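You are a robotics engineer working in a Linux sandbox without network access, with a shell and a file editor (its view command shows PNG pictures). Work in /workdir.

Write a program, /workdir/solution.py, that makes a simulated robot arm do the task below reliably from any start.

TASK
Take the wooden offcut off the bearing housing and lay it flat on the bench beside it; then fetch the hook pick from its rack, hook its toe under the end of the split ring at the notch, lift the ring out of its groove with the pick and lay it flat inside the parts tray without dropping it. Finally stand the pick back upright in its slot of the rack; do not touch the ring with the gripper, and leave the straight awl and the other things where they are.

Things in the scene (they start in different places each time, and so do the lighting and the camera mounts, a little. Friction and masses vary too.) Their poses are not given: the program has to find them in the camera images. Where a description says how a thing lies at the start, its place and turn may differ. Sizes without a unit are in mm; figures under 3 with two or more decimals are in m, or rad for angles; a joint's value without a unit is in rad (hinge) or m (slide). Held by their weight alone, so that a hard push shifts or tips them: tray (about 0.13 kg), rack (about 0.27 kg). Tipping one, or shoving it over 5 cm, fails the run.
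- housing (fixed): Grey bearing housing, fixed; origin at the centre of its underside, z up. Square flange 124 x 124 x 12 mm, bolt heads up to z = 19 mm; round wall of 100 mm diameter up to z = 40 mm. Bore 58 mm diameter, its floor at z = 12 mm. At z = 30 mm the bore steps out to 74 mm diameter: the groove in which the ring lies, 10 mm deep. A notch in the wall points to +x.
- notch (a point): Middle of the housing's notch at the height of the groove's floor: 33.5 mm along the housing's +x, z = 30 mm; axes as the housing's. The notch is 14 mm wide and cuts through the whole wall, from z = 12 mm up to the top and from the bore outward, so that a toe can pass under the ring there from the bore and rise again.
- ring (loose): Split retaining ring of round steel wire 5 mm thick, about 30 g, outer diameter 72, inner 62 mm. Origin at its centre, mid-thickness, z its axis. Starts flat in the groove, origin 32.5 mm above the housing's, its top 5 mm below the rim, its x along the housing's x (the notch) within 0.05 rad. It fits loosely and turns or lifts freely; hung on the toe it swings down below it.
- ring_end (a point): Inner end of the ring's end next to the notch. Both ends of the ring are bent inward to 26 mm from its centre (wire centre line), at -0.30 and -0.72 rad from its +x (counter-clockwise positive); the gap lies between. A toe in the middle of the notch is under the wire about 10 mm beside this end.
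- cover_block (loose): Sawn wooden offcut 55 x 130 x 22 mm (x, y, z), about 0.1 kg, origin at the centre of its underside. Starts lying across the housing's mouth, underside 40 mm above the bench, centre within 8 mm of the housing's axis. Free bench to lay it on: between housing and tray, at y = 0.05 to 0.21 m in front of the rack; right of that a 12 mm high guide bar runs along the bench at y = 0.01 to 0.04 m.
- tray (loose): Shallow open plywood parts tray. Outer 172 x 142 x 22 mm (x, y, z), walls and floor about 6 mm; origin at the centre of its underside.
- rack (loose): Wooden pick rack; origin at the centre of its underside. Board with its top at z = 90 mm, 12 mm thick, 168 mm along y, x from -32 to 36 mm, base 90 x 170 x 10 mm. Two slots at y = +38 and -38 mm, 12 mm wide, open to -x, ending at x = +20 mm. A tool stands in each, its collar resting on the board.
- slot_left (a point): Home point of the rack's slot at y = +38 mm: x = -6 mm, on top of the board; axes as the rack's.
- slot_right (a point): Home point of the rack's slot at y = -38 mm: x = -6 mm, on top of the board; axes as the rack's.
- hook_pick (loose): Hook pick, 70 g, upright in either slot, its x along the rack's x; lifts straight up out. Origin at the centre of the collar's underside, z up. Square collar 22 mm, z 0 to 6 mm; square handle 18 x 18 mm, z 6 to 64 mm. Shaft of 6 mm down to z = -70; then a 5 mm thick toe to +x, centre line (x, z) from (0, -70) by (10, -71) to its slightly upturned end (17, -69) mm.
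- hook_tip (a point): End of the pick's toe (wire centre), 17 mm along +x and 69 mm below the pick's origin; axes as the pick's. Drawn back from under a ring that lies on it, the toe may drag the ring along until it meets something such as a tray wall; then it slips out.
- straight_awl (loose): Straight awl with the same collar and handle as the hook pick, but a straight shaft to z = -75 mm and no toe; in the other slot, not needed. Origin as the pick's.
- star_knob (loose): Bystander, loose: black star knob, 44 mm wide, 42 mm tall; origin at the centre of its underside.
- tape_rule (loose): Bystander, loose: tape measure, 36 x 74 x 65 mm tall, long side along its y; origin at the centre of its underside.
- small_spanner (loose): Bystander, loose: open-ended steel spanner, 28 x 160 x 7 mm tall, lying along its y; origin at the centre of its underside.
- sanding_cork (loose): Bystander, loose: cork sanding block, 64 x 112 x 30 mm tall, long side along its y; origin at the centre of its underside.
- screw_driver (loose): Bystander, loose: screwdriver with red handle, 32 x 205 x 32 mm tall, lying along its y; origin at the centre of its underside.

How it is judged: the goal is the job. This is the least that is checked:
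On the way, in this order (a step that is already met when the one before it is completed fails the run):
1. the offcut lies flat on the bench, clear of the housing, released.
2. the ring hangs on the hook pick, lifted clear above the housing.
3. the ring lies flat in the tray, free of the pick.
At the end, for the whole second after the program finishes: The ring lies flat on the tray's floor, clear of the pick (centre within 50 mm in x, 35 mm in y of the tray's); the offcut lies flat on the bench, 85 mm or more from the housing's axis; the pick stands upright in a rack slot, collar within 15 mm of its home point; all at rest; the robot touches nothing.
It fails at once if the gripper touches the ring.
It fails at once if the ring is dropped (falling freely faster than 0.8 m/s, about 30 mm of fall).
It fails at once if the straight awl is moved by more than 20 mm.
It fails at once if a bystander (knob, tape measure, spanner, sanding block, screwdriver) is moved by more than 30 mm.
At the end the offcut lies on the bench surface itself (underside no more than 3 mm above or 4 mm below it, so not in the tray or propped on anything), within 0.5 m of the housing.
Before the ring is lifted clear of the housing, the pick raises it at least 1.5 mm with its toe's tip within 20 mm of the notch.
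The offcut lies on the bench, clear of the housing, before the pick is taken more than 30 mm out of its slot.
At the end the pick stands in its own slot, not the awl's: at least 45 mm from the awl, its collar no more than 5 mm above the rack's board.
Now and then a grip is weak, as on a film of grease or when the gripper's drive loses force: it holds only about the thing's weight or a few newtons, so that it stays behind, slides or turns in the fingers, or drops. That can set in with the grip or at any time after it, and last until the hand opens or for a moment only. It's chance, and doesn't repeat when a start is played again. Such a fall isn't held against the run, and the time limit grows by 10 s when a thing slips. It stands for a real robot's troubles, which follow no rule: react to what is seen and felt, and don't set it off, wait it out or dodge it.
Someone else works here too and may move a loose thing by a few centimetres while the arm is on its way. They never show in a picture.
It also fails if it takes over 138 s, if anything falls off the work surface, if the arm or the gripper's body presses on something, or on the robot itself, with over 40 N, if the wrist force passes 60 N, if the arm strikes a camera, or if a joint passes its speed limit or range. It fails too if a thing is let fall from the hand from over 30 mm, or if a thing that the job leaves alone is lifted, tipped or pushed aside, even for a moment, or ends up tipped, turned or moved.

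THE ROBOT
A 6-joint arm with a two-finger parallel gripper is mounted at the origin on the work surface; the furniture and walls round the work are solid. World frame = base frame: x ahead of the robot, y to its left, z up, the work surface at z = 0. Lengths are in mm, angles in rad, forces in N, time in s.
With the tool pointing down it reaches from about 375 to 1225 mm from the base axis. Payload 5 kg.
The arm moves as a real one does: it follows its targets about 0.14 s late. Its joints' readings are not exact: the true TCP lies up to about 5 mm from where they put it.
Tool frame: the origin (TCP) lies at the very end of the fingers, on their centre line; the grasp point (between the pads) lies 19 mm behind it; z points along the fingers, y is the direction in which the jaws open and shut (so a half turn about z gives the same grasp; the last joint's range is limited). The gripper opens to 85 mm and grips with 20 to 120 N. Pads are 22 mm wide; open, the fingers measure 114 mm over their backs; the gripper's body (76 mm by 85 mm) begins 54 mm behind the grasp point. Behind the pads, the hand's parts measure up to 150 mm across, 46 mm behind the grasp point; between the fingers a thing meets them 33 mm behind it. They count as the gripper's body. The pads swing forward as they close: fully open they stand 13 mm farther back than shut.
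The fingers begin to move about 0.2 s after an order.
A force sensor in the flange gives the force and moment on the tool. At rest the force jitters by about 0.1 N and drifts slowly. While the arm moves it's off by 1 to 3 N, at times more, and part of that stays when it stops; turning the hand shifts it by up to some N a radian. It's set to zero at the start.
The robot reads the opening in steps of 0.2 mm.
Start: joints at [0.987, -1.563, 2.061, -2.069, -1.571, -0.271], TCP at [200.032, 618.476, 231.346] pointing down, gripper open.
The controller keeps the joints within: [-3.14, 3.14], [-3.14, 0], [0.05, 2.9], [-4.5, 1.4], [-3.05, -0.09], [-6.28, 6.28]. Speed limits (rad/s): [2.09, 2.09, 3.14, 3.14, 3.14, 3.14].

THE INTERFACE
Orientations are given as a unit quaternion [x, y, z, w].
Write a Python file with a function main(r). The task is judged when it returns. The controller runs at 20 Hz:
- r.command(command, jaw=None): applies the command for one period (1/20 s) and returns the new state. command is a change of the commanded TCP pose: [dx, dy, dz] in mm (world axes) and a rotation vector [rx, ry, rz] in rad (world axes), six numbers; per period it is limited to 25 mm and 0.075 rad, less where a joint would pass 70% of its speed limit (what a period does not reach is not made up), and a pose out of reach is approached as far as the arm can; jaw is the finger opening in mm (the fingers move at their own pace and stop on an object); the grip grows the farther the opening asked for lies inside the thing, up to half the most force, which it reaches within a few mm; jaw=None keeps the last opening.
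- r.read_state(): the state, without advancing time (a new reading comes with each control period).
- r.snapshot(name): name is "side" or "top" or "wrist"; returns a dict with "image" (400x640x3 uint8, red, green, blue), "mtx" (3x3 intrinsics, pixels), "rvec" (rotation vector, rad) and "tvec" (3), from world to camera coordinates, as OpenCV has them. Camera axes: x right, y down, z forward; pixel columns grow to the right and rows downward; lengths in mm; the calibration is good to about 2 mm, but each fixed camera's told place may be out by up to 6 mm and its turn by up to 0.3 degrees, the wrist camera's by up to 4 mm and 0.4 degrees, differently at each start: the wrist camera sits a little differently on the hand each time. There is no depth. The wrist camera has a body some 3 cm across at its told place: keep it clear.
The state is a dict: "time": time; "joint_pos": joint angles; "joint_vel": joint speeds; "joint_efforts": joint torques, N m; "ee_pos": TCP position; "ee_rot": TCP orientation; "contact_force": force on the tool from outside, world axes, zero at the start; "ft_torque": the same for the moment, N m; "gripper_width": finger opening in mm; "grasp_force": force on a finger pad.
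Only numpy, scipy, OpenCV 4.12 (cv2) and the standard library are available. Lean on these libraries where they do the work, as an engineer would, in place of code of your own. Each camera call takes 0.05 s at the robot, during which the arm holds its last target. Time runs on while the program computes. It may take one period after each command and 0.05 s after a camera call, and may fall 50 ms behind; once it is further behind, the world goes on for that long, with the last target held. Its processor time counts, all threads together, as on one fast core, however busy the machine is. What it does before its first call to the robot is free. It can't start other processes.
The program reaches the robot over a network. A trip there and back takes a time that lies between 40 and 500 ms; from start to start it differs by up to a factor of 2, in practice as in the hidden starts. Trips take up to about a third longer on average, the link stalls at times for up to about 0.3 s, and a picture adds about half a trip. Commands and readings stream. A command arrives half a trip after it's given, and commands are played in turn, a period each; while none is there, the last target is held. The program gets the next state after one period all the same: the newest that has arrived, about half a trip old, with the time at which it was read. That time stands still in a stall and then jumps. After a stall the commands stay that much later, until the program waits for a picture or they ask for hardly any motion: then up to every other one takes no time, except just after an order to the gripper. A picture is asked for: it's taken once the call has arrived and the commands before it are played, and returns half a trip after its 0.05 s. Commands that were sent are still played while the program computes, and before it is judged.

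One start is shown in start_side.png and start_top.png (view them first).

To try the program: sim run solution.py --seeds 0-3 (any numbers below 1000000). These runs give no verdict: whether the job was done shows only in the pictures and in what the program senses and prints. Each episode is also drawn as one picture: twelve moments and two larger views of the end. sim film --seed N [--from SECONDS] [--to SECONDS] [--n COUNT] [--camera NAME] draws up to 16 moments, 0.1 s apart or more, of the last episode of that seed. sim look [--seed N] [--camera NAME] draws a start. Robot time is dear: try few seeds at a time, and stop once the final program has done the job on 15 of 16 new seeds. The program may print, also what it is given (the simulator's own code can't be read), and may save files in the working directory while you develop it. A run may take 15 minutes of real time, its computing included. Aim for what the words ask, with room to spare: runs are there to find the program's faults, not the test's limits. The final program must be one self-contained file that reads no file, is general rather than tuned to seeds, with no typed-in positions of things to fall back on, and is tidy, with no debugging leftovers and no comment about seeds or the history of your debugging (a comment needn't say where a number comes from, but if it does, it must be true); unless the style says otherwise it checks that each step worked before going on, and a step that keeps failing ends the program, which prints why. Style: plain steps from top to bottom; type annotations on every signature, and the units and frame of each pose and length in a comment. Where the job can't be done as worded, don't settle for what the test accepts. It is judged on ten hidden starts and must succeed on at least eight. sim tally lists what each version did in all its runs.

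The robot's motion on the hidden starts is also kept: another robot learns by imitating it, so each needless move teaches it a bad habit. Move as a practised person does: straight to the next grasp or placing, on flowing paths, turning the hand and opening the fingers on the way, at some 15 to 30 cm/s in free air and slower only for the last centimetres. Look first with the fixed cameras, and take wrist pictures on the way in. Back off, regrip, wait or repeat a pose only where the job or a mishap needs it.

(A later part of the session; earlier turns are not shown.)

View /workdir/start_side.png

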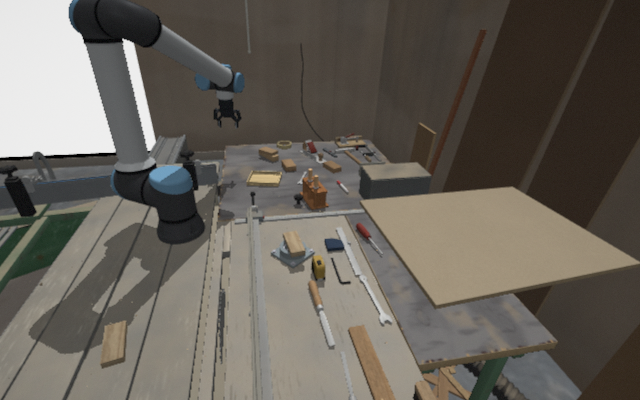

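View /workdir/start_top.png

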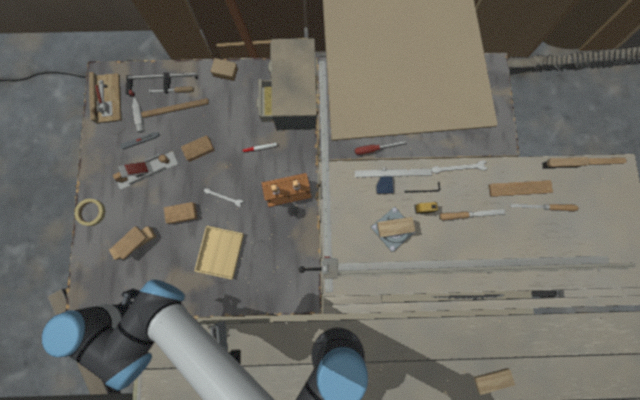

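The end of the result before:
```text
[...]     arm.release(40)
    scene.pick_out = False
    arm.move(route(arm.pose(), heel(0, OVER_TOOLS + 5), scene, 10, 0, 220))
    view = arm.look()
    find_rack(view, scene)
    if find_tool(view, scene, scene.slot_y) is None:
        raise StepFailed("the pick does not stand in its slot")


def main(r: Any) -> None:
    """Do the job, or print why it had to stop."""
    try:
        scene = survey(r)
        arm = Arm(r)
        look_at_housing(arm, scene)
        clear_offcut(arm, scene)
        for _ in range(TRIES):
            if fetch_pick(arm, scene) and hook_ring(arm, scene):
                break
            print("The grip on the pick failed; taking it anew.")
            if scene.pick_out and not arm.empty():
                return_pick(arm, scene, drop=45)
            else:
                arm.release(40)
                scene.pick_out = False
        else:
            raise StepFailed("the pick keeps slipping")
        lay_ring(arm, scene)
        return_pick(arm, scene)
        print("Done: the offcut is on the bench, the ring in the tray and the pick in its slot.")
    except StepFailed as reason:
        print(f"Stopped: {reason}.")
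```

```bash
cd /workdir && ls fault.txt patch.txt 2>&1; sed -n 1,470p solution.py
```

```bash
cd /workdir && sed -n 470,930p solution.py
```

```text
ls: cannot access 'fault.txt': No such file or directory
ls: cannot access 'patch.txt': No such file or directory
"""Lift a split ring out of a bearing housing with a hook pick and lay it in a tray.

Lengths are in mm, angles in rad, forces in N, times in s. A pose is a 4x4 matrix from
a thing's frame to the world (robot base) frame unless its comment says otherwise.
The hand frame has its origin at the TCP, z up along the hand, y along the jaws and
x towards the wrist camera, so that it is parallel to the frame of the held pick.
The heel frame is the pick's frame moved down to where the shaft bends into the toe.
"""
from __future__ import annotations

from dataclasses import dataclass
from itertools import product
from typing import Any, Callable, Sequence

import cv2
import numpy as np
from scipy.optimize import least_squares
from scipy.spatial.transform import Rotation

Array = np.ndarray
Span = tuple[float, float]
Leg = tuple[Array, float]  # a pose to go to and the speed on the way there, mm/s

TRIES = 4  # at any one step


class StepFailed(Exception):
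    """A step of the job cannot be completed; the message says why."""


# ----------------------------------------------------------------------- geometry

def frame(x: float = 0, y: float = 0, z: float = 0, yaw: float = 0, pitch: float = 0) -> Array:
    """Pose from a shift (mm), a turn about z and then one about y (rad; positive dips x)."""
    cy, sy, cp, sp = np.cos(yaw), np.sin(yaw), np.cos(pitch), np.sin(pitch)
    return np.array([[cy * cp, -sy, cy * sp, x],
                     [sy * cp, cy, sy * sp, y],
                     [-sp, 0, cp, z],
                     [0, 0, 0, 1]])


def apply(pose: Array, points: Any) -> Array:
    """Points (mm) given in a pose's own frame, expressed in its parent frame."""
    return np.asarray(points, float) @ pose[:3, :3].T + pose[:3, 3]


def within(pose: Array, points: Any) -> Array:
    """Points (mm) given in a pose's parent frame, expressed in its own frame."""
    return apply(np.linalg.inv(pose), points)


def yaw_of(pose: Array) -> float:
    """Heading (rad) of a pose's x axis in its parent frame."""
    return float(np.arctan2(pose[1, 0], pose[0, 0]))


def pitch_of(pose: Array) -> float:
    """Dip (rad) of a pose's x axis in its parent frame."""
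    return float(-np.arcsin(np.clip(pose[2, 0], -1, 1)))


def nearest_turn(angle: float, near: float, period: float = 2 * np.pi) -> float:
    """The angle (rad), plus whole periods, that lies closest to `near`."""
    return angle + period * round((near - angle) / period)


def lattice(x: Any, y: Any, z: Any) -> Array:
    """All points (mm) with these coordinates; two values each give the corners of a box."""
    return np.array(list(product(x, y, z)), float)


def circle(radius: float, z: float, angles: Any = np.arange(24) * np.pi / 12) -> Array:
    """Points (mm) on a level circle about the z axis."""
    return np.c_[radius * np.cos(angles), radius * np.sin(angles), np.full(len(angles), z)]


# ------------------------------------------------------------------------- things

@dataclass(frozen=True)
class Thing:
    """What a thing looks like: its shape and its warmth, log(red / blue)."""
    name: str
    parts: tuple[Array, ...]  # corners of convex parts, mm, in the thing's frame
    top: float                # height of the face that a camera above sees, mm, thing's frame
    warmth: Span              # of the surroundings, and of the thing itself


# The offcut's frame has x along its length here, as the hand's has when it holds it.
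OFFCUT = Thing("offcut", (lattice((-65, 65), (-27.5, 27.5), (0, 22)),), 22, (-0.1, 0.4))
TRAY = Thing("tray", (lattice((-86, 86), (-71, 71), (0, 22)),), 22, (0.15, 0.42))
RACK = Thing("rack", (lattice((-32, 36), (-84, 84), (78, 90)), lattice((-28, 32), (-78, 78), (10, 78)),
                      lattice((-45, 45), (-85, 85), (0, 10))), 90, (0.45, 0.8))
# The flange's rounded edges make it look a little smaller than it is.
HOUSING = Thing("housing", (lattice((-61.5, 61.5), (-61.5, 61.5), (0, 12)),
                            np.r_[circle(50, 12), circle(50, 40)]), 12, (0.15, -0.2))
TOOL = Thing("tool", (lattice((-11, 11), (-11, 11), (0, 6)),
                      np.r_[lattice((-7.5, 7.5), (-7.5, 7.5), (6,)),
                            lattice((-8.5, 8.5), (-8.5, 8.5), (25, 63))]), 64, (0.8, 0.3))
HELD_PICK = (lattice((-12, 12), (-12, 12), (69, 134)),
             lattice((-4, 21), (-4, 4), (-4, 70)))  # boxes round the pick, mm, heel frame

OFFCUT_WIDTH, HANDLE_WIDTH = 55.0, 18.0             # between the pads, mm
RIM, WIRE_RADIUS, WIRE_Z = 40.0, 33.5, 32.5         # wall's top; ring's centre line; mm, housing frame
OVER_TOOLS = 172.0                                  # clear of the tools' handles, mm, rack frame
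TRAY_FLOOR = 6.0                                    # mm, tray frame
SLOT_X, SLOTS_Y, BOARD = -6.0, (38.0, -38.0), 90.0  # the slots' home points, mm, rack frame
SHAFT, GRIP_Z = 70.0, 19.0                          # heel below, TCP above the pick's origin, mm
GUIDE_BAR_Y, FREE_STRIP_Y = (10.0, 40.0), (50.0, 210.0)  # as the task gives them, mm, world
FENCE = (335.0, 135.0, 110.0)  # the bench's fixed fence and lever stay below these x, y, z, mm, world
WORK_CENTRE, WORK_HALF = np.array([540.0, 100.0, 0.0]), (240.0, 480.0)  # area searched, mm, world

# Edges of the open left pad as (start, end, number of points), mm, hand frame.
PAD_EDGES = (((6, 42.6, 13.8), (-4, 42.6, 13.8), 10), ((-10.4, 42.6, 22), (-10.4, 42.6, 34), 8),
             ((11, 44.5, 44), (11, 44.5, 20), 12), ((11, 44.3, 16.8), (11, 43.2, 16.8), 3))
# Pairs of points just on and just off the pick's steel as the wrist camera sees it, mm, heel frame.
STEEL_EDGES = np.array(
    [((8.4, y, 76), (7.6, y, 78)) for y in np.linspace(-4.5, 4.5, 7)]         # collar to handle
    + [((10.3, y, 71.5), (11, y, 70)) for y in (-8, -6, 6, 8)]                # collar's front
    + [((11, 10.2 * s, 73), (11, 12 * s, 73)) for s in (1, -1)]               # collar's sides
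    + [((0, 2 * s, z), (0, 4.2 * s, z)) for s in (1, -1) for z in (20, 45)]   # shaft
    + [((x, 1.4 * s, 0), (x, 3.7 * s, 0)) for s in (1, -1) for x in (10, 16)]  # toe
    + [((18.3, y, 1), (21, y, 0.5)) for y in (-0.8, -0.4, 0, 0.4, 0.8)])      # tip


def gripper_parts(width: float) -> list[Array]:
    """Boxes (mm, hand frame) that enclose the fingers at the given opening (mm)."""
    half, back = width / 2, 13 * (width / 85) ** 3
    pads = [lattice((-13, 13), (s * (half - 1), s * (half + 17)), (back - 1, 60)) for s in (1, -1)]
    links = [lattice((-21, 21), (s * max(half - 22, 0), s * 80), (back + 36, 100)) for s in (1, -1)]
    return pads + links


# ------------------------------------------------------------------------- vision

class View:
    """One picture, split into lightness and two colour ratios that shadows leave unchanged."""

    def __init__(self, shot: dict[str, Any], to_camera: Array) -> None:
        self.intrinsics = np.asarray(shot["mtx"], float)
        self.to_camera = to_camera  # world to camera frame
        self.hand = np.eye(4)       # hand pose at which a wrist picture was taken
        log = np.log(cv2.GaussianBlur(shot["image"].astype(np.float32), (0, 0), 0.7) + 2)
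        self.warm = log[..., 0] - log[..., 2]
        self.green = 2 * log[..., 1] - log[..., 0] - log[..., 2]
        self.light = (log[..., 0] + log[..., 1] + log[..., 2]) / 3
        self.clear = np.ones(self.warm.shape, np.float32)  # 0 where something is in the way

    def eye(self) -> Array:
        """The camera's centre (mm, world)."""
        return within(self.to_camera, np.zeros(3))

    def pixels(self, points: Array) -> Array:
        """Pixel (column, row) of each point (mm, world)."""
        rays = apply(self.to_camera, points) @ self.intrinsics.T
        return rays[..., :2] / rays[..., 2:]

    def at(self, channel: Array, pose: Array, points: Array) -> Array:
        """A channel's values where the points (mm, in the pose's frame) appear."""
        return sample(channel, self.pixels(apply(pose, points)))

    def hide(self, parts: Sequence[Array], pose: Array) -> None:
        """Leave the pixels covered by these parts (mm, in the pose's frame) out of later fits."""
        for part in parts:
            fill_hull(self.clear, self.pixels(apply(pose, part)), 0)


def camera_of(shot: dict[str, Any]) -> Array:
    """The told world-to-camera transform of a picture."""
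    pose = frame(*np.ravel(shot["tvec"]))
    pose[:3, :3] = Rotation.from_rotvec(np.ravel(shot["rvec"])).as_matrix()
    return pose


def fill_hull(image: Array, pixels: Array, value: float) -> None:
    """Paint the convex hull of the pixels into the image."""
    cv2.fillConvexPoly(image, cv2.convexHull(np.rint(pixels * 8).astype(np.int32)), value, shift=3)


def sample(channel: Array, pixels: Array) -> Array:
    """Interpolated values of a channel at the pixels; 0 outside the picture."""
    where = pixels.astype(np.float32).reshape(-1, pixels.shape[-2], 2)
    return cv2.remap(channel, where, None, cv2.INTER_LINEAR).reshape(pixels.shape[:-1])


def level_grid(centre: Array, half: Span, cell: float) -> Array:
    """Points (mm, world) of a level grid that reaches `half` (mm in x, y) from its centre."""
    x, y = np.meshgrid(*(np.arange(-h, h + 0.1, cell) for h in half), indexing="ij")
    return centre + np.dstack([x, y, np.zeros_like(x)])


def find_edges(channel: Array, pixels: Array, normals: Array, reach: float) -> tuple[Array, Array]:
    """Place (pixels) and size of the channel's best drop within `reach` along each normal."""
    steps = np.arange(-reach - 1, reach + 1.01, 0.5)
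    profile = sample(channel, pixels[:, None] + steps[:, None] * normals[:, None])
    drop, steps = profile[:, :-4] - profile[:, 4:], steps[2:-2]
    best = np.clip((drop * (1 - 0.5 * (steps / reach) ** 2)).argmax(1), 1, len(steps) - 2)
    before, peak, after = (drop[np.arange(len(best)), best + k] for k in (-1, 0, 1))
    between = 0.5 * (after - before) / np.maximum(2 * peak - before - after, 1e-6)
    return pixels + (steps[best] + 0.5 * np.clip(between, -1, 1))[:, None] * normals, peak


def outline(view: View, parts: Sequence[Array], pose: Array) -> tuple[Array, Array]:
    """Visible points (mm, thing's frame) of a silhouette and their outward image normals."""
    points, normals = [], []
    background = view.clear.copy()
    for part in parts:
        corners = view.pixels(apply(pose, part))
        fill_hull(background, corners, 0)
        hull = cv2.convexHull(corners.astype(np.float32), returnPoints=False).ravel()
        for a, b in zip(hull, np.roll(hull, -1)):
            side = corners[b] - corners[a]
            length = float(np.clip(np.hypot(*side), 1, 1000))
            along = np.arange(3, length - 2.9, 3)[:, None] / length
            points.append(part[a] + along * (part[b] - part[a]))
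            normals.append(np.ones_like(along) * [side[1], -side[0]] / length)
    points, normals = np.vstack(points), np.vstack(normals)
    if len(points) == 0:
        return points, normals
    pixels = view.pixels(apply(pose, points))
    seen = sample(background, pixels + 2 * normals) * sample(view.clear, pixels - 3 * normals) > 0.9
    return points[seen], normals[seen]


def fit(view: View, thing: Thing, pose: Array, free: Sequence[int] = (0, 1, 2, 3),
        reaches: Sequence[float] = (10, 5, 3)) -> tuple[Array, float]:
    """Pull a pose onto the thing's silhouette; also returns the share that then matches.

    `free` lists the arguments of `frame` that may change, `reaches` the search widths (pixels).
    """
    def moved(change: Array) -> Array:
        values = np.zeros(5)
        values[list(free)] = change
        return pose @ frame(*values[:3], *values[3:] / 60)

    def misses(change: Array) -> Array:
        across = ((view.pixels(apply(moved(change), points)) - targets) * normals).sum(1)
        return np.r_[across * weights, 0.1 * change]

    channel, share = view.warm * np.sign(thing.warmth[1] - thing.warmth[0]), 0.0
    for reach in reaches:
        points, normals = outline(view, thing.parts, pose)
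        if len(points) < 12:
            return pose, 0.0
        targets, drops = find_edges(channel, view.pixels(apply(pose, points)), normals, reach)
        # Blur lets the colour of the lighter side spill over an edge.
        spill = sample(view.light, targets - 1.5 * normals) - sample(view.light, targets + 1.5 * normals)
        targets -= 0.55 * spill[:, None] * normals
        weights = np.clip(drops / 0.05, 0.05, 1)
        result = least_squares(misses, np.zeros(len(free)), loss="cauchy", f_scale=reach / 5,
                               ftol=1e-4, max_nfev=15)
        pose = moved(result.x)
        share = float(np.mean((np.abs(result.fun[:len(points)]) < 1.2 * weights) & (drops > 0.025)))
    return pose, share


def search(view: View, thing: Thing, centre: Array, half: Span, yaws: Array) -> Array:
    """Rough pose of a thing whose origin is within `half` (mm in x, y) of `centre` (mm, world)."""
    cell, cells = 3.0, 42  # mm; half the template's side
    around, own = thing.warmth
    likeness = (np.clip((view.warm - around) / (own - around), 0, 1) - 0.5) * view.clear
    plane, eye = centre + [0, 0, thing.top], view.eye()
    grid = level_grid(plane, (half[0] + cell * cells, half[1] + cell * cells), cell)
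    plan = sample(likeness, view.pixels(grid))
    best_score, best_pose = -np.inf, np.eye(4)
    for yaw in yaws:
        shape = np.zeros((2 * cells + 1, 2 * cells + 1), np.float32)
        for part in thing.parts:
            rays = apply(frame(*centre, yaw), part) - eye
            on_plane = eye + rays * (plane[2] - eye[2]) / rays[:, 2:]
            fill_hull(shape, (on_plane - plane)[:, 1::-1] / cell + cells, 1)
        inner = shape - cv2.erode(shape, np.ones((15, 15)))
        outer = cv2.dilate(shape, np.ones((9, 9))) - shape
        scores = cv2.matchTemplate(plan, inner / inner.sum() - outer / outer.sum(), cv2.TM_CCORR)
        _, score, _, (column, row) = cv2.minMaxLoc(scores)
        if score > best_score:
            best_score = score
            best_pose = frame(*grid[row + cells, column + cells, :2], centre[2], yaw)
    return best_pose


def locate(view: View, thing: Thing, guess: Array, shift: float = 60, turn: float = 0.6) -> Array | None:
    """Pose of a level thing within `shift` (mm) and `turn` (rad) of the guess, if it is seen."""
    yaws = yaw_of(guess) + np.arange(-turn, turn + 0.01, 0.12)
    pose, share = fit(view, thing, search(view, thing, guess[:3, 3], (shift, shift), yaws))
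    return pose if share > 0.6 and abs(pose[2, 3] - guess[2, 3]) < 10 else None


def correct_mount(shot: dict[str, Any], told: Array) -> Array:
    """The hand-to-camera transform, shifted so that the open pads appear where they are."""
    view = View(shot, told)
    points, ahead = [], []
    for (start, end, count), side in product(PAD_EDGES, (1, -1)):
        line = np.linspace(start, end, count) * [1, side, 1]
        points.append(line)
        ahead.append(line + 0.01 * side * (line[-1] - line[0]))
    points = np.vstack(points)
    along = view.pixels(np.vstack(ahead)) - view.pixels(points)
    normals = along[:, ::-1] * [1, -1] / np.linalg.norm(along, axis=1, keepdims=True)

    shifts = lattice(*[range(-6, 7)] * 3)  # mm, hand frame
    pixels = view.pixels(points + shifts[:, None])
    contrast = sample(view.light, pixels + 2.5 * normals) - sample(view.light, pixels - 2.5 * normals)
    shift = shifts[np.clip(contrast, -0.5, 0.5).mean(1).argmax()]
    for reach in (3, 2):
        targets, _ = find_edges(-np.exp(view.light), view.pixels(points + shift), normals, reach)
        shift = least_squares(lambda s: ((view.pixels(points + s) - targets) * normals).sum(1),
                              shift, loss="soft_l1", f_scale=0.3).x
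    return told @ frame(*shift)


def measure_offcut(view: View, held: Array) -> Array:
    """The held offcut's pose in the hand frame; `held` itself unless it has slid or swung."""
    guesses = [view.hand @ frame(z=12, pitch=swing) @ frame(z=-12 - slide) @ held
               for slide, swing in ((0, 0), (8, 0), (4, 0.2), (4, -0.2), (4, 0.45), (4, -0.45))]
    for guess in guesses:
        pose, share = fit(view, OFFCUT, guess, (0, 2, 4), (16, 8, 5, 3))
        if share > 0.8:
            seen = np.linalg.inv(view.hand) @ pose
            ends = lattice((-65, 65), (0,), (0,))
            return seen if np.abs(apply(seen, ends) - apply(held, ends))[:, 2].max() > 3.5 else held
    return held


def shows_toe(view: View, tool: Array) -> bool:
    """Whether grey steel shows in the slot ahead of the tool's collar."""
    slot = view.at(view.warm, tool, lattice((11, 13, 15, 17), (-2, -1, 0, 1, 2), (-69,)))
    board = view.at(view.warm, tool, lattice((-10, 0, 10), (-22, 22), (0,)))
    return bool(np.median(slot.reshape(4, 5).min(1)) < 0.6 * np.median(board))


def groove_colours(view: View, housing: Array, angles: Array) -> Array:
    """Colour where the ring's wire lies at these angles (rad), less that of the housing's wall."""
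    def colours(points: Array) -> Array:
        return np.c_[view.at(view.warm, housing, points), view.at(view.green, housing, points)]

    wall = np.median(colours(circle(43.5, RIM, np.linspace(-2.4, 2.4, 40))), axis=0)
    return colours(circle(WIRE_RADIUS, WIRE_Z, angles)) - wall


def find_notch(view: View, housing: Array) -> tuple[Array, Array]:
    """The housing's pose, turned in quarters to match the ring's gap; and the ring's colour."""
    def ridge(points: Array, beside: Array) -> float:
        """0 to 1 as the points are lighter than those to either side, as on a round wire."""
        left, middle, right = (view.at(view.light, pose, points + k * beside) for k in (-1, 0, 1))
        return float(np.clip((middle - np.maximum(left, right)) / 0.08, 0, 1).mean())

    steel = np.median(groove_colours(view, housing, np.linspace(0, 2 * np.pi, 60)), axis=0)
    trust = 2 * min(np.linalg.norm(steel) / 0.04, 1)  # the housing may be as grey as the ring
    gap = np.linspace(-0.56, -0.46, 7)                # rad, housing frame
    poses, scores = [housing @ frame(yaw=k * np.pi / 2) for k in range(4)], []
    for pose in poses:
        wire = max(ridge(circle(r, WIRE_Z + 1, gap), circle(2.6, 0, gap)) for r in (32.7, 33.5, 34.3))
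        bent_ends = [max(ridge(np.vstack([circle(r, WIRE_Z + 1, [angle]) for r in (27, 28, 29, 30)]),
                               circle(3.2, 0, [angle + np.pi / 2]))
                         for angle in end + np.linspace(-0.06, 0.06, 5)) for end in (-0.30, -0.72)]
        colour = np.clip(groove_colours(view, pose, gap).mean(0) @ steel / (steel @ steel + 1e-9), 0, 1)
        scores.append(np.mean(bent_ends) - wire - trust * colour)
    if np.diff(np.sort(scores))[-1] < 0.25:
        raise StepFailed("the ring's gap cannot be made out")
    return poses[int(np.argmax(scores))], steel


def groove_is_empty(view: View, housing: Array, steel: Array) -> bool:
    """False if the ring's colour still shows clearly in the groove beside the notch."""
    colours = groove_colours(view, housing, np.linspace(-0.1, 1.0, 20))
    return bool(np.median(colours @ steel) < 0.5 * steel @ steel + 1e-4)


def pick_has_slipped(view: View, heel: Array) -> bool:
    """Whether the handle's foot is out of place, given the heel's pose in the hand frame."""
    on_collar, on_handle = view.pixels(apply(view.hand @ heel, STEEL_EDGES[:7])).transpose(1, 0, 2)
    expected = (on_collar + on_handle) / 2
    found, drops = find_edges(view.warm, expected, np.tile([0.0, -1.0], (7, 1)), 8)
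    return bool(np.median(drops) < 0.12 or abs(np.median(found[:, 1] - expected[:, 1])) > 3.5)


def measure_heel(view: View, heel: Array) -> Array:
    """The heel's pose in the hand frame, seen against wood; `heel` itself if that still fits."""
    def scores(poses: list[Array]) -> Array:
        warm = sample(view.warm, view.pixels(np.array([apply(view.hand @ p, STEEL_EDGES) for p in poses])
                                             .reshape(len(poses), -1, 3)))
        return np.clip(warm[:, 1::2] - warm[:, ::2], -0.1, 0.4).mean(1)

    # The pads keep the pick in their plane: it can only slide and swing about their middle.
    length = 19 + GRIP_Z + SHAFT
    poses = [frame(z=19, pitch=swing) @ frame(z=-length - slide)
             for slide in np.arange(-3, 44, 1.5) for swing in np.arange(-0.7, 0.7, 0.02)]
    rough = poses[scores(poses).argmax()]
    nudges = [frame(x, 0, z, 0, swing) for x, z, swing in lattice((-2, -1, 0, 1, 2), (-1, 0, 1), (-0.01, 0, 0.01))]
    poses = [rough @ nudge for nudge in nudges]
    found = scores(poses)
    return poses[found.argmax()] if found.max() > 1.2 * scores([heel @ n for n in nudges]).max() else heel


def ring_hangs(view: View, heel: Array, wood: float) -> bool:
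    """Whether steel shows on both sides of the heel (world) against wood of this warmth."""
    across = lattice(np.arange(-14, 26), (-18, 18), (-4,))  # mm from the heel, level
    warm = view.at(view.warm, frame(*heel[:3, 3], yaw_of(heel)), across)
    return bool(warm.reshape(-1, 2).min(0).max() < 0.5 * wood)


def ring_in_tray(view: View, tray: Array, wood: float) -> bool:
    """Whether the ring's whole circle shows on the floor of the tray, of this warmth."""
    centres = lattice(np.arange(-46, 47, 1.5), np.arange(-31, 32, 1.5), (0,))  # mm, tray frame
    wire = circle(WIRE_RADIUS, TRAY_FLOOR + 2.5)
    return bool((view.at(view.warm, tray, centres[:, None] + wire) < 0.55 * wood).mean(1).max() > 0.8)


def tray_warmth(view: View, tray: Array) -> float:
    """Warmth of the tray's floor."""
    return float(np.median(view.at(view.warm, tray, lattice(range(-30, 71, 10), range(-50, 51, 10), (TRAY_FLOOR,)))))


# ------------------------------------------------------------------------- motion

PERIOD = 0.05                # of the controller, s
FAST = 280.0                 # in free air, mm/s
TURN_RATE = 1.25             # rad/s
SQUEEZE = 0.95               # mm inside a thing: about 25 N, so that it gives way in a knock
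FIRM, CONTACT = 20.0, 12.0   # least force on a pad in a sound grip; upward force of a knock; N


class Arm:
    """Smooth moves, gripping and wrist pictures."""

    def __init__(self, r: Any) -> None:
        self.r = r
        self.state = r.read_state()
        self.hand = frame(*self.state["ee_pos"])  # commanded hand pose
        self.hand[:3, :3] = Rotation.from_quat(self.state["ee_rot"]).as_matrix() * [1, -1, -1]
        self.jaw = 85.0                           # ordered opening, mm
        self.held = np.eye(4)                     # frame that moves steer, in the hand frame
        self.last_touch = self.state              # newest state in which the pads felt something
        shot = r.snapshot("wrist")
        self.told_mount = camera_of(shot) @ self.hand  # hand to camera frame
        self.mount = correct_mount(shot, self.told_mount)

    def pose(self) -> Array:
        """Commanded pose of the steered frame: the hand's, the held offcut's or the heel's."""
        return self.hand @ self.held

    def feel(self, state: dict[str, Any]) -> None:
        """Take in a new reading."""
        self.state = state
        if state["grasp_force"] > 0.05:
            self.last_touch = state

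    def step(self, hand: Array) -> None:
        """Command a hand pose for one period."""
        turn = Rotation.from_matrix(hand[:3, :3] @ self.hand[:3, :3].T).as_rotvec()
        self.feel(self.r.command(np.r_[hand[:3, 3] - self.hand[:3, 3], turn], self.jaw))
        self.hand = hand

    def wait(self, seconds: float, until: Callable[[], bool]) -> bool:
        """Hold still until the condition is met; False if that takes longer than given."""
        for _ in range(round(seconds / PERIOD)):
            self.step(self.hand)
            if until():
                return True
        return False

    def move(self, legs: Sequence[Leg], stop: Callable[[], bool] | None = None, ease: float = 0.45) -> bool:
        """Go through the legs in one motion, rounded over `ease` (s); False if `stop` cut it short."""
        now = self.pose()
        knots, times = [np.r_[now[:3, 3], yaw_of(now), pitch_of(now)]], [0.0]
        for pose, speed in legs:
            knots.append(np.r_[pose[:3, 3], nearest_turn(yaw_of(pose), knots[-1][3]), pitch_of(pose)])
            change = knots[-1] - knots[-2]
            times.append(times[-1] + max(np.linalg.norm(change[:3]) / speed,
                                         np.linalg.norm(change[3:]) / TURN_RATE, 1e-4))
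```

```text
                                         np.linalg.norm(change[3:]) / TURN_RATE, 1e-4))
        window = np.hanning(round(ease / PERIOD) + 2)[1:-1]
        clock = PERIOD * np.arange(2 - len(window), np.ceil(times[-1] / PERIOD) + len(window))
        path = [np.convolve(np.interp(clock, times, axis), window / window.sum(), "valid")
                for axis in np.transpose(knots)]
        to_hand = np.linalg.inv(self.held)
        for values in np.transpose(path):
            self.step(frame(*values) @ to_hand)
            if stop and stop():
                return False
        return True

    def knocked(self) -> bool:
        """Whether the hand, or what it holds, presses down on something."""
        return self.state["contact_force"][2] > CONTACT

    def weak(self) -> bool:
        """Whether the pads press with less force than a sound grip has."""
        return self.state["grasp_force"] < FIRM

    def empty(self) -> bool:
        """Whether the pads have lost what they held."""
        return self.state["time"] - self.last_touch["time"] > 0.12 and self.state["grasp_force"] <= 0.05

    def upset(self) -> bool:
        """Whether the held thing is lost or has knocked on something."""
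        return self.empty() or self.knocked()

    def grip(self, size: float) -> bool:
        """Close on a thing of this size (mm); False unless the grip feels sound."""
        self.jaw, self.last_touch = size - SQUEEZE, self.state
        return self.wait(2.0, lambda: not self.weak())

    def release(self, opening: float) -> bool:
        """Open to this width (mm); True if the thing stayed in the pads, unknocked, until then."""
        def free() -> bool:
            nonlocal calm
            opened = self.state["gripper_width"] - shut
            calm = calm and not (opened < SQUEEZE and self.upset())
            return opened > 2

        calm, shut, self.jaw, self.held = True, self.jaw, opening, np.eye(4)
        if not self.wait(2.5, free):
            raise StepFailed("the gripper does not open")
        return calm

    def look(self) -> View:
        """A wrist picture with the corrected camera pose and the fingers masked out."""
        shot = self.r.snapshot("wrist")
        self.feel(self.r.read_state())
        hand = np.linalg.inv(camera_of(shot)) @ self.told_mount
        view = View(shot, self.mount @ np.linalg.inv(hand))
        view.hand = hand
        view.hide(gripper_parts(self.jaw), hand)
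        return view


# ----------------------------------------------------------------------- planning

@dataclass
class Scene:
    """What is known of the bench; poses are world poses, refined as the hand comes near."""
    top: View
    rack: Array
    tray: Array
    offcut: Array
    housing: Array
    slot_y: float = 0.0         # of the pick's slot, mm, rack frame; 0 while it is not known
    pick_out: bool = False      # the pick has left its slot
    steel: Array | None = None  # the ring's colour, once the notch has been found


def route(start: Array, goal: Array, scene: Scene, radius: float, drop: float, speed: float = FAST) -> list[Leg]:
    """Legs from one pose to another that pass over the things on the bench and the rack.

    The load reaches `radius` (mm) sideways and `drop` (mm) down from the steered frame.
    """
    steps = np.arange(41)
    line = np.linspace(start[:3, 3], goal[:3, 3], len(steps))
    reach = np.hypot(line[:, 0], line[:, 1])
    line[:, :2] *= np.maximum(min(400, reach[0], reach[-1]) / reach, 1)[:, None]  # keep off the base

    x, y, _ = within(scene.rack, line).T
    floor = np.full(len(steps), 70.0)  # clear of the tallest bystander, mm, world
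    floor[(line[:, 0] < FENCE[0] + radius) & (line[:, 1] < FENCE[1] + radius)] = FENCE[2]
    floor[(np.abs(x) < 45 + radius) & (np.abs(y) < 85 + radius)] = BOARD + 15
    for slot_y in (-scene.slot_y,) if scene.pick_out else SLOTS_Y:
        floor[np.hypot(x - SLOT_X, y - slot_y) < 26 + radius] = OVER_TOOLS
    heights, corners = np.maximum(line[:, 2], floor + drop), [0]
    while corners[-1] < steps[-1]:  # the shortest line that stays above these heights
        rise = heights[corners[-1] + 1:] - heights[corners[-1]]
        corners.append(corners[-1] + 1 + int(np.argmax(rise / steps[1:len(rise) + 1])))
    line[:, 2] = np.interp(steps, corners, heights[corners])

    turns = np.linspace((yaw_of(start), pitch_of(start)),
                        (nearest_turn(yaw_of(goal), yaw_of(start)), pitch_of(goal)), len(steps))
    return [(frame(*point, *turn), speed) for point, turn in zip(line, turns)] + [(goal, speed)]


def free_spot(scene: Scene, tried: list[Array]) -> Array:
    """Pose for the offcut on clear bench near the housing, away from the poses already tried."""
    def footprint(pose: Array, half: Span) -> Array:
        return (np.abs(within(pose, grid)[..., :2]) < half).all(2)

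    def distance_to(blocked: Array) -> Array:
        return cell * cv2.distanceTransform((~blocked).astype(np.uint8), cv2.DIST_L2, 5)

    cell = 4.0  # mm
    grid = level_grid(WORK_CENTRE, (WORK_HALF[0] + 40, WORK_HALF[1] + 100), cell)
    x, y = grid[..., 0], grid[..., 1]
    warm, light = (scene.top.at(channel, np.eye(4), grid) for channel in (scene.top.warm, scene.top.light))

    # Anything much lighter, darker or more colourful than the bench round it is an obstacle.
    bench = cv2.medianBlur(np.clip(45 * light, 0, 255).astype(np.uint8), 31) / 45
    low = footprint(scene.tray, (86, 71)) | footprint(scene.housing, (62, 62))
    low |= (y > GUIDE_BAR_Y[0]) & (y < GUIDE_BAR_Y[1])
    other = (np.abs(light - bench) > 0.3) | (warm > 0.36) | (warm < -0.25)
    beige = y < GUIDE_BAR_Y[0]  # right of the bar, bare metal shows only by being greyer
    other |= beige & (warm < np.median(warm[beige]) - 0.05)
    other &= distance_to(low) > 12
    other |= (x < FENCE[0]) & (y < FENCE[1])
    other = cv2.morphologyEx(other.astype(np.uint8), cv2.MORPH_OPEN, np.ones((2, 2))) > 0
    for pose in tried:
        low |= footprint(pose, (30, 15))
    rack = footprint(scene.rack, (45, 85))
    needs = (  # distances to obstacles, and the points (mm, offcut frame) that must keep off them
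        (distance_to(low | other | rack), lattice(np.linspace(-65, 65, 7), (-27.5, 0, 27.5), (0,))),
        (distance_to(low | other | rack), lattice((-11, 11), (-50, 50), (0,))),  # fingers
        (distance_to(other | rack), lattice((-20, 20), (-62, 62), (0,))),        # knuckles
        (distance_to(rack), lattice((90,), (0,), (0,))))                         # wrist camera

    away = np.hypot(x - scene.housing[0, 3], y - scene.housing[1, 3])
    allowed = (np.hypot(x, y) > 400) & (x > 360) & (x < 730) & (away < 470)
    cost = 0.04 * away + 0.08 * np.abs(y - np.clip(y, FREE_STRIP_Y[0] + 40, FREE_STRIP_Y[1])) + 10 * (y < 0)
    cost += 25 * (x > scene.rack[0, 3] - 30)  # level with the rack or behind it
    cells = np.argwhere(allowed)[::3]
    options = []
    for turn in np.arange(-6, 6) * np.pi / 12:
        yaw = yaw_of(scene.offcut) + turn
        if abs(yaw) > 2.6:  # would wind up the wrist
            continue
        room = np.min([sample(distance, (cells[:, None] + apply(frame(yaw=yaw), points)[:, :2] / cell)[..., ::-1]).min(1)
                       for distance, points in needs], axis=0)
        score = np.interp(room, (0, 10, 25, 45), (-100, 10, 40, 48)) - cost[tuple(cells.T)]
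        score -= 3 * abs(turn) + 2 * abs(yaw - yaw_of(scene.rack))  # turning now, and next for the rack
        best = score.argmax()
        options.append((score[best], room[best], frame(*grid[tuple(cells[best])], yaw)))
    _, room, spot = max(options, key=lambda option: option[0])
    if room < 8:
        raise StepFailed("there is no clear bench for the offcut near the housing")
    return spot


def lies_on_bench(scene: Scene, bench_z: float) -> bool:
    """Whether the offcut is level at the bench's height (mm, world), clear of what could prop it."""
    underside = apply(scene.offcut, lattice(np.linspace(-65, 65, 14), (-27.5, 0, 27.5), (0,)))
    clear = all(np.any(np.abs(within(pose, underside)[:, :2]) > half, axis=1).all()
                for pose, half in ((scene.housing, (66, 66)), (scene.tray, (83, 68))))
    on_bar = np.any((underside[:, 1] > GUIDE_BAR_Y[0] + 3) & (underside[:, 1] < GUIDE_BAR_Y[1] - 3))
    return clear and not on_bar and bool(np.abs(underside[:, 2] - bench_z).max() < 7)


def laying_frame(scene: Scene) -> Array:
    """Frame at the tray's centre in which to lay the ring: x along the tray, away from the tools."""
    tools = apply(scene.rack, lattice((SLOT_X,), SLOTS_Y, (0,)))
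    for turn in (0, 0.25, -0.25, np.pi):
        pose = scene.tray @ frame(yaw=turn)
        x, y, _ = within(pose, tools).T
        if not np.any((x > 0) & (x < 175) & (np.abs(y) < 65)):  # where the leaning hand will be
            break
    return pose


# -------------------------------------------------------------------------- steps

def survey(r: Any) -> Scene:
    """Find the rack, the tray and the offcut with the top camera."""
    def find(thing: Thing, height: float) -> tuple[Array, float]:
        rough = search(top, thing, WORK_CENTRE + [0, 0, height], WORK_HALF, np.arange(-8, 8) * np.pi / 16)
        pose, share = fit(top, thing, rough, free=(0, 1, 3), reaches=(4, 3))
        top.hide(thing.parts, pose)
        return pose, share

    def unlike_offcut(found: tuple[Array, float]) -> float:
        """Low for a block of the right size with the bluish housing on both sides."""
        flanks = top.at(top.warm, found[0], lattice((-15, 0, 15), (-50, -42, 42, 50), (0,)))
        return float(np.maximum(flanks, -0.15).mean()) - 0.3 * found[1]

    shot = r.snapshot("top")
    top = View(shot, camera_of(shot))
    rack, tray = find(RACK, 0), find(TRAY, 0)
    offcut = min((find(OFFCUT, RIM) for _ in range(4)), key=unlike_offcut)
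    for thing, (_, share) in ((RACK, rack), (TRAY, tray), (OFFCUT, offcut)):
        if share < 0.5:
            raise StepFailed(f"the top camera does not show the {thing.name}")
    return Scene(top, rack[0], tray[0], offcut[0], housing=frame(*offcut[0][:2, 3]))


def look_at_housing(arm: Arm, scene: Scene) -> None:
    """Come over the offcut and measure it and the housing under it."""
    guess = frame(*scene.offcut[:3, 3], nearest_turn(yaw_of(scene.offcut), yaw_of(arm.hand) / 2, np.pi))
    arm.move(route(arm.pose(), guess @ frame(-15, 0, 90), scene, 55, 0))
    view = arm.look()
    offcut = locate(view, OFFCUT, guess)
    if offcut is None:
        raise StepFailed("the wrist camera does not show the offcut on the housing")
    view.hide(OFFCUT.parts, offcut)
    housing = locate(view, HOUSING, scene.housing, shift=24, turn=0.8)
    if housing is None:
        raise StepFailed("the wrist camera does not show the housing")
    # Unless the offcut has been moved meanwhile, its shift is the top camera's error.
    error = frame(*(offcut - guess)[:2, 3])
    if np.linalg.norm(error[:2, 3]) < 16:
        scene.top.to_camera = scene.top.to_camera @ np.linalg.inv(error)
        scene.rack, scene.tray = error @ scene.rack, error @ scene.tray
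    scene.offcut, scene.housing = offcut, housing


def find_offcut_again(arm: Arm, scene: Scene) -> None:
    """After a mishap, look for the offcut, first just beyond where it was last felt."""
    near = frame(*(arm.last_touch["ee_pos"][:2] + arm.hand[:2, 3]) / 2, 0, yaw_of(arm.hand))
    height = 190.0  # of the TCP, mm, world
    for _ in range(TRIES):
        arm.move(route(arm.pose(), near @ frame(-25, 0, height), scene, 55, 0))
        view = arm.look()
        view.hide(RACK.parts, scene.rack)
        view.hide(TRAY.parts, scene.tray)
        yaws = yaw_of(near) + np.arange(-12, 12) * np.pi / 24
        roughs = [search(view, OFFCUT, near[:3, 3] + [0, 0, z], (0.8 * height,) * 2, yaws) for z in (0, 20, RIM)]
        pose, share = max((fit(view, OFFCUT, rough, (0, 1, 2, 3, 4), (12, 8, 5, 3)) for rough in roughs),
                          key=lambda found: found[1])
        ends = view.at(view.clear, pose, lattice((-75, 75), (-25, 25), (22,)))
        if share > 0.65 and ends.min() > 0.9:
            scene.offcut = pose
            return
        if share > 0.5:  # seen in part
            near = frame(*pose[:2, 3], 0, yaw_of(near))
        else:
            height += 50
    raise StepFailed("the offcut slipped and is not to be seen lying on its face")


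def carry_offcut(arm: Arm, scene: Scene, spot: Array) -> bool:
    """Grip the offcut and lower it to just over the spot; False if it is lost on the way."""
    # With the TCP 1 mm above the offcut's underside, the half-open pads end 5 mm above it.
    arm.jaw = 72.0
    arm.move([*route(arm.pose(), scene.offcut @ frame(z=40), scene, 55, 0), (scene.offcut @ frame(z=1), 110)])
    if not arm.grip(OFFCUT_WIDTH):
        return False
    arm.held = frame(z=-1)
    lifted = frame(z=12) @ arm.pose()
    if not arm.move([(lifted, 100), *route(lifted, spot @ frame(z=36), scene, 70, 4)], stop=arm.empty):
        return False
    arm.held = measure_offcut(arm.look(), arm.held)
    return not arm.empty() and arm.move([(spot @ frame(z=12), 120), (spot @ frame(z=2.5), 45)], stop=arm.upset)


def clear_offcut(arm: Arm, scene: Scene) -> None:
    """Take the offcut off the housing and lay it on the bench."""
    bench_z, tried = scene.offcut[2, 3] - RIM, []  # mm, world
    for _ in range(TRIES):
        spot = frame(z=bench_z) @ free_spot(scene, tried)
        carried = carry_offcut(arm, scene, spot)
        if arm.knocked():
            tried.append(spot)
        if arm.release(70) and carried:
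            return
        print("The offcut slipped or met something; looking for it.")
        find_offcut_again(arm, scene)
        if lies_on_bench(scene, bench_z):
            return
    raise StepFailed("the offcut could not be laid on the bench")


def find_rack(view: View, scene: Scene) -> None:
    """Update the rack's pose from a wrist picture."""
    rack = locate(view, RACK, scene.rack)
    if rack is None:
        raise StepFailed("the wrist camera does not show the rack")
    scene.rack = rack


def find_tool(view: View, scene: Scene, slot_y: float) -> Array | None:
    """Pose of the tool that stands in the slot at this y (mm, rack frame), if there is one."""
    board = np.zeros_like(view.clear)  # a tool stands out only against the rack
    fill_hull(board, view.pixels(apply(scene.rack, lattice((-30, 34), (-82, 82), (BOARD,)))), 1)
    view.clear *= board
    tool, share = max((fit(view, TOOL, scene.rack @ frame(SLOT_X + x, slot_y, BOARD), (0, 1), (8, 4, 3))
                       for x in (0, -10, 10)), key=lambda found: round(found[1], 1))
    return tool if share > 0.6 else None


def find_pick(arm: Arm, scene: Scene) -> Array:
    """Pose of the pick: look down the slots, the nearer first, for the tool that has a toe."""
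    slot_y = scene.slot_y or float(np.copysign(SLOTS_Y[0], within(scene.rack, arm.hand[:3, 3])[1]))
    for _ in range(TRIES):
        legs = route(arm.pose(), scene.rack @ frame(-53, 0.8 * slot_y - 3, OVER_TOOLS), scene, 55, 0)
        arm.move(legs)
        view = arm.look()
        find_rack(view, scene)
        x, y, _ = within(scene.rack, view.eye())
        if not (0 < x < 45 and abs(y - slot_y) < 18):
            continue  # the rack has been moved, and the slot cannot be seen into from here
        tool = find_tool(view, scene, slot_y)
        if tool is not None and (scene.slot_y or shows_toe(view, tool)):
            scene.slot_y = slot_y
            return tool
        if scene.slot_y:
            raise StepFailed("the pick has fallen and does not stand in its slot")
        slot_y = -slot_y
    raise StepFailed("neither slot shows a tool with a toe")


def fetch_pick(arm: Arm, scene: Scene) -> bool:
    """Take the pick and bring it over the housing; False if the grip fails on the way."""
    def failing() -> bool:
        return arm.empty() or (arm.weak() and within(scene.rack, arm.pose()[:3, 3])[0] < -50)

    pick = find_pick(arm, scene)
    arm.jaw = 40.0
    arm.move([(pick @ frame(z=80), 200), (pick @ frame(z=GRIP_Z), 120)])
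    if not arm.grip(HANDLE_WIDTH):
        return False
    arm.held, scene.pick_out = frame(z=-GRIP_Z - SHAFT), True
    out = pick @ frame(-40, 0, 20)  # up the slot and out of its open end
    return arm.move([(pick @ frame(z=-10), 150), (out, 200), *route(out, housing_view(scene, out), scene, 22, 4)],
                    stop=failing)


def housing_view(scene: Scene, start: Array) -> Array:
    """Heel pose, for a move from `start`, at which the pick hides none of the ring."""
    yaw = yaw_of(start if scene.steel is None else scene.housing)
    return frame(*scene.housing[:3, 3], yaw) @ frame(-48, 0, 88)


def hook_ring(arm: Arm, scene: Scene) -> bool:
    """Put the toe under the ring at the notch and lift it; False if the pick must be regripped."""
    def heel(x: float, z: float, pitch: float = 0) -> Array:
        """Heel pose (mm, housing frame) in the notch, 1 mm further from the ring's bent end."""
        return scene.housing @ frame(x, 1, z, 0, pitch)

    for _ in range(TRIES):
        view = arm.look()
        if pick_has_slipped(view, arm.held) or arm.weak():
            return False
        view.hide(HELD_PICK, view.hand @ arm.held)
        housing = locate(view, HOUSING, scene.housing, shift=12, turn=0.12)
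        if housing is None:
            raise StepFailed("the wrist camera does not show the housing")
        scene.housing, scene.steel = find_notch(view, housing) if scene.steel is None else (housing, scene.steel)

        # Down the bore, out under the wire, then up and back so that the ring stands up on
        # its far side; the toe is tipped up to keep the ring in the corner by the shaft.
        if arm.move([(heel(0, 54), 180), (heel(0, 22), 80), (heel(24, 22), 50), (heel(24, 40), 45),
                     (heel(20, 62, -0.12), 70), (heel(8, 88, -0.25), 90), (heel(0, 135, -0.35), 130)],
                    stop=arm.upset):
            if groove_is_empty(arm.look(), scene.housing, scene.steel):
                return True
        if arm.empty():
            raise StepFailed("the pick fell from the fingers at the housing")
        print("The ring did not come out; trying again.")
        z = within(scene.housing, arm.pose()[:3, 3])[2]
        arm.move([(heel(0, z), 60), (heel(0, max(z, 60)), 120), (housing_view(scene, arm.pose()), 200)])
    raise StepFailed("the ring could not be hooked")


def lay_ring(arm: Arm, scene: Scene) -> None:
    """Carry the hanging ring to the tray and lay it down flat."""
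    def heel(x: float, z: float, pitch: float) -> Array:
        """Heel pose (mm, laying frame)."""
        return laying_frame(scene) @ frame(x, 0, z, 0, pitch)

    def look() -> tuple[View, float]:
        """A picture that updates the tray's pose and the grip; also the warmth of the tray."""
        view = arm.look()
        if arm.empty():
            raise StepFailed("the pick fell from the fingers on the way to the tray or in it")
        view.hide(HELD_PICK, view.hand @ arm.held)
        tray = locate(view, TRAY, scene.tray)
        if tray is None:
            raise StepFailed("the wrist camera does not show the tray")
        scene.tray, arm.held = tray, measure_heel(view, arm.held)
        return view, tray_warmth(view, tray)

    # The long easing keeps the ring from swinging.
    arm.move(route(arm.pose(), heel(-48, 90, -0.3), scene, 40, 65, 230), stop=arm.empty, ease=0.9)
    view, wood = look()
    for attempt in range(TRIES):
        if not ring_hangs(view, view.hand @ arm.held, wood):
            raise StepFailed("the ring is neither on the pick nor flat in the tray")
        # The ring's foot meets the floor at a shallow angle and trails behind while the toe
        # lets it down; then the toe is tipped down and drawn out from under the wire. If the
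        # ring clung to it before, the toe now draws it against the tray's wall.
        drawn = -36 if attempt else 8
        arm.move([(heel(-48, 75, -0.3), 100), (heel(-9, 62.5, -0.3), 80), (heel(17, 48, -0.22), 80),
                  (heel(33, 28, 0), 80), (heel(37, 17, 0.45), 60), (heel(drawn, 17, 0.45), 60),
                  (heel(drawn - 2, 35, 0.3), 100), (heel(drawn - 6, 85, 0), 200)], stop=arm.empty)
        view, wood = look()
        if ring_in_tray(view, scene.tray, wood):
            return
        print("The ring does not lie in the tray yet.")
    raise StepFailed("the ring would not come off the pick")


def return_pick(arm: Arm, scene: Scene, drop: float = 4) -> None:
    """Stand the pick in its slot; it may reach `drop` (mm) below where the heel is taken to be."""
    def heel(x: float, z: float) -> Array:
        """Heel pose (mm) from the home point's foot on the bench, along the rack's axes."""
        return scene.rack @ frame(SLOT_X + x, scene.slot_y, z)

    over = BOARD + 16 + drop
    legs = [*route(arm.pose(), heel(-45, over), scene, 22, drop), (heel(-4, over), 200)]
    for _ in range(TRIES):
        if not arm.move(legs, stop=arm.empty):
            break
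        view = arm.look()
        view.hide(HELD_PICK, view.hand @ arm.held)
        find_rack(view, scene)
        arm.held = measure_heel(view, arm.held)
        seated = BOARD - SHAFT + 1.5
        if arm.move([(heel(-4, BOARD + 10), 120), (heel(-3, 70), 120), (heel(0, 36), 140), (heel(0, seated), 50)],
                    stop=arm.upset) or arm.empty() or within(scene.rack, arm.pose()[:3, 3])[2] < 50:
            break
        print("The toe missed the slot; trying again.")
        legs = [(heel(-4, over), 120)]
    arm.release(40)
    scene.pick_out = False
    arm.move(route(arm.pose(), heel(0, OVER_TOOLS + 5), scene, 10, 0, 220))
    view = arm.look()
    find_rack(view, scene)
    if find_tool(view, scene, scene.slot_y) is None:
        raise StepFailed("the pick does not stand in its slot")


def main(r: Any) -> None:
    """Do the job, or print why it had to stop."""
    try:
        scene = survey(r)
        arm = Arm(r)
        look_at_housing(arm, scene)
        clear_offcut(arm, scene)
        for _ in range(TRIES):
            if fetch_pick(arm, scene) and hook_ring(arm, scene):
                break
            print("The grip on the pick failed; taking it anew.")
            if scene.pick_out and not arm.empty():
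                return_pick(arm, scene, drop=45)
            else:
                arm.release(40)
                scene.pick_out = False
        else:
            raise StepFailed("the pick keeps slipping")
        lay_ring(arm, scene)
        return_pick(arm, scene)
        print("Done: the offcut is on the bench, the ring in the tray and the pick in its slot.")
    except StepFailed as reason:
        print(f"Stopped: {reason}.")
```

```bash
cd /workdir && python3 - <<'E'
s=open('solution.py').read()
def rep(a,b):
    global s
    assert s.count(a)==1,a
    s=s.replace(a,b)
rep("""        room = np.min([sample(distance, (cells[:, None] + apply(frame(yaw=yaw), points)[:, :2] / cell)[..., ::-1]).min(1)
                       for distance, points in needs], axis=0)
""","""        room = np.full(len(cells), np.inf)  # mm
        for distance, points in needs:
            places = cells[:, None] + apply(frame(yaw=yaw), points)[:, :2] / cell
            room = np.minimum(room, sample(distance, places[..., ::-1]).min(1))
""")
rep("""        legs = route(arm.pose(), scene.rack @ frame(-53, 0.8 * slot_y - 3, OVER_TOOLS), scene, 55, 0)
        arm.move(legs)
""","""        arm.move(route(arm.pose(), scene.rack @ frame(-53, 0.8 * slot_y - 3, OVER_TOOLS), scene, 55, 0))
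""")
rep("# mm inside a thing: about 25 N, so that it gives way in a knock","# opening ordered inside a thing, mm: a grip of about 25 N")
rep("    length = 19 + GRIP_Z + SHAFT\n","    length = 19 + GRIP_Z + SHAFT  # from the pads' middle to the heel, mm\n")
rep("        drawn = -36 if attempt else 8\n","        drawn = -36 if attempt else 8  # x to which the heel is drawn back, mm, laying frame\n")
rep("    over = BOARD + 16 + drop\n","    over, seated = BOARD + 16 + drop, BOARD - SHAFT + 1.5  # heights of the heel, mm, rack frame\n")
rep("        seated = BOARD - SHAFT + 1.5\n","")
rep("    out = pick @ frame(-40, 0, 20)  # up the slot and out of its open end","    out = pick @ frame(-40, 0, 20)  # heel pose, world: lifted and out of the slot's open end")
rep("    gap = np.linspace(-0.56, -0.46, 7)                # rad, housing frame","    gap = np.linspace(-0.56, -0.46, 7)                 # rad, housing frame")
open('solution.py','w').write(s)
E
python3 -c "import solution"; awk 'length>120' solution.py; time sim run solution.py --seeds 200-203
```

```text
seed 200: ran (1.87 s, 0.12 s of it while the program computed)
  peaks (forces smoothed over 0.04 s; joint_speed as a share of its limit): {'wrist_N': 0.03, 'joint_speed': 0.0}
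  printed:
    Stopped: the top camera does not show the tray.
seed 201: ran (36.44 s, 0.36 s of it while the program computed)
  peaks (forces smoothed over 0.04 s; joint_speed as a share of its limit): {'wrist_N': 4.0, 'joint_speed': 0.42}
  printed:
    Done: the offcut is on the bench, the ring in the tray and the pick in its slot.
seed 202: ran (35.31 s, 0.4 s of it while the program computed)
  peaks (forces smoothed over 0.04 s; joint_speed as a share of its limit): {'wrist_N': 4.09, 'joint_speed': 0.39}
  printed:
    Done: the offcut is on the bench, the ring in the tray and the pick in its slot.
seed 203: ran (37.52 s, 0.53 s of it while the program computed)
  peaks (forces smoothed over 0.04 s; joint_speed as a share of its limit): {'wrist_N': 3.88, 'joint_speed': 0.43}; upsets: ['tray was moved 23 mm at 26.7 s']
  printed:
    Done: the offcut is on the bench, the ring in the tray and the pick in its slot.
seed 201 drawn, picture: /workdir/pics/film_66_201.png
seed 202 drawn, picture: /workdir/pics/film_66_202.png
seed 203 drawn, picture: /workdir/pics/film_66_203.png
4 run

real	1m7.209s
user	0m0.032s
sys	0m0.000s
```

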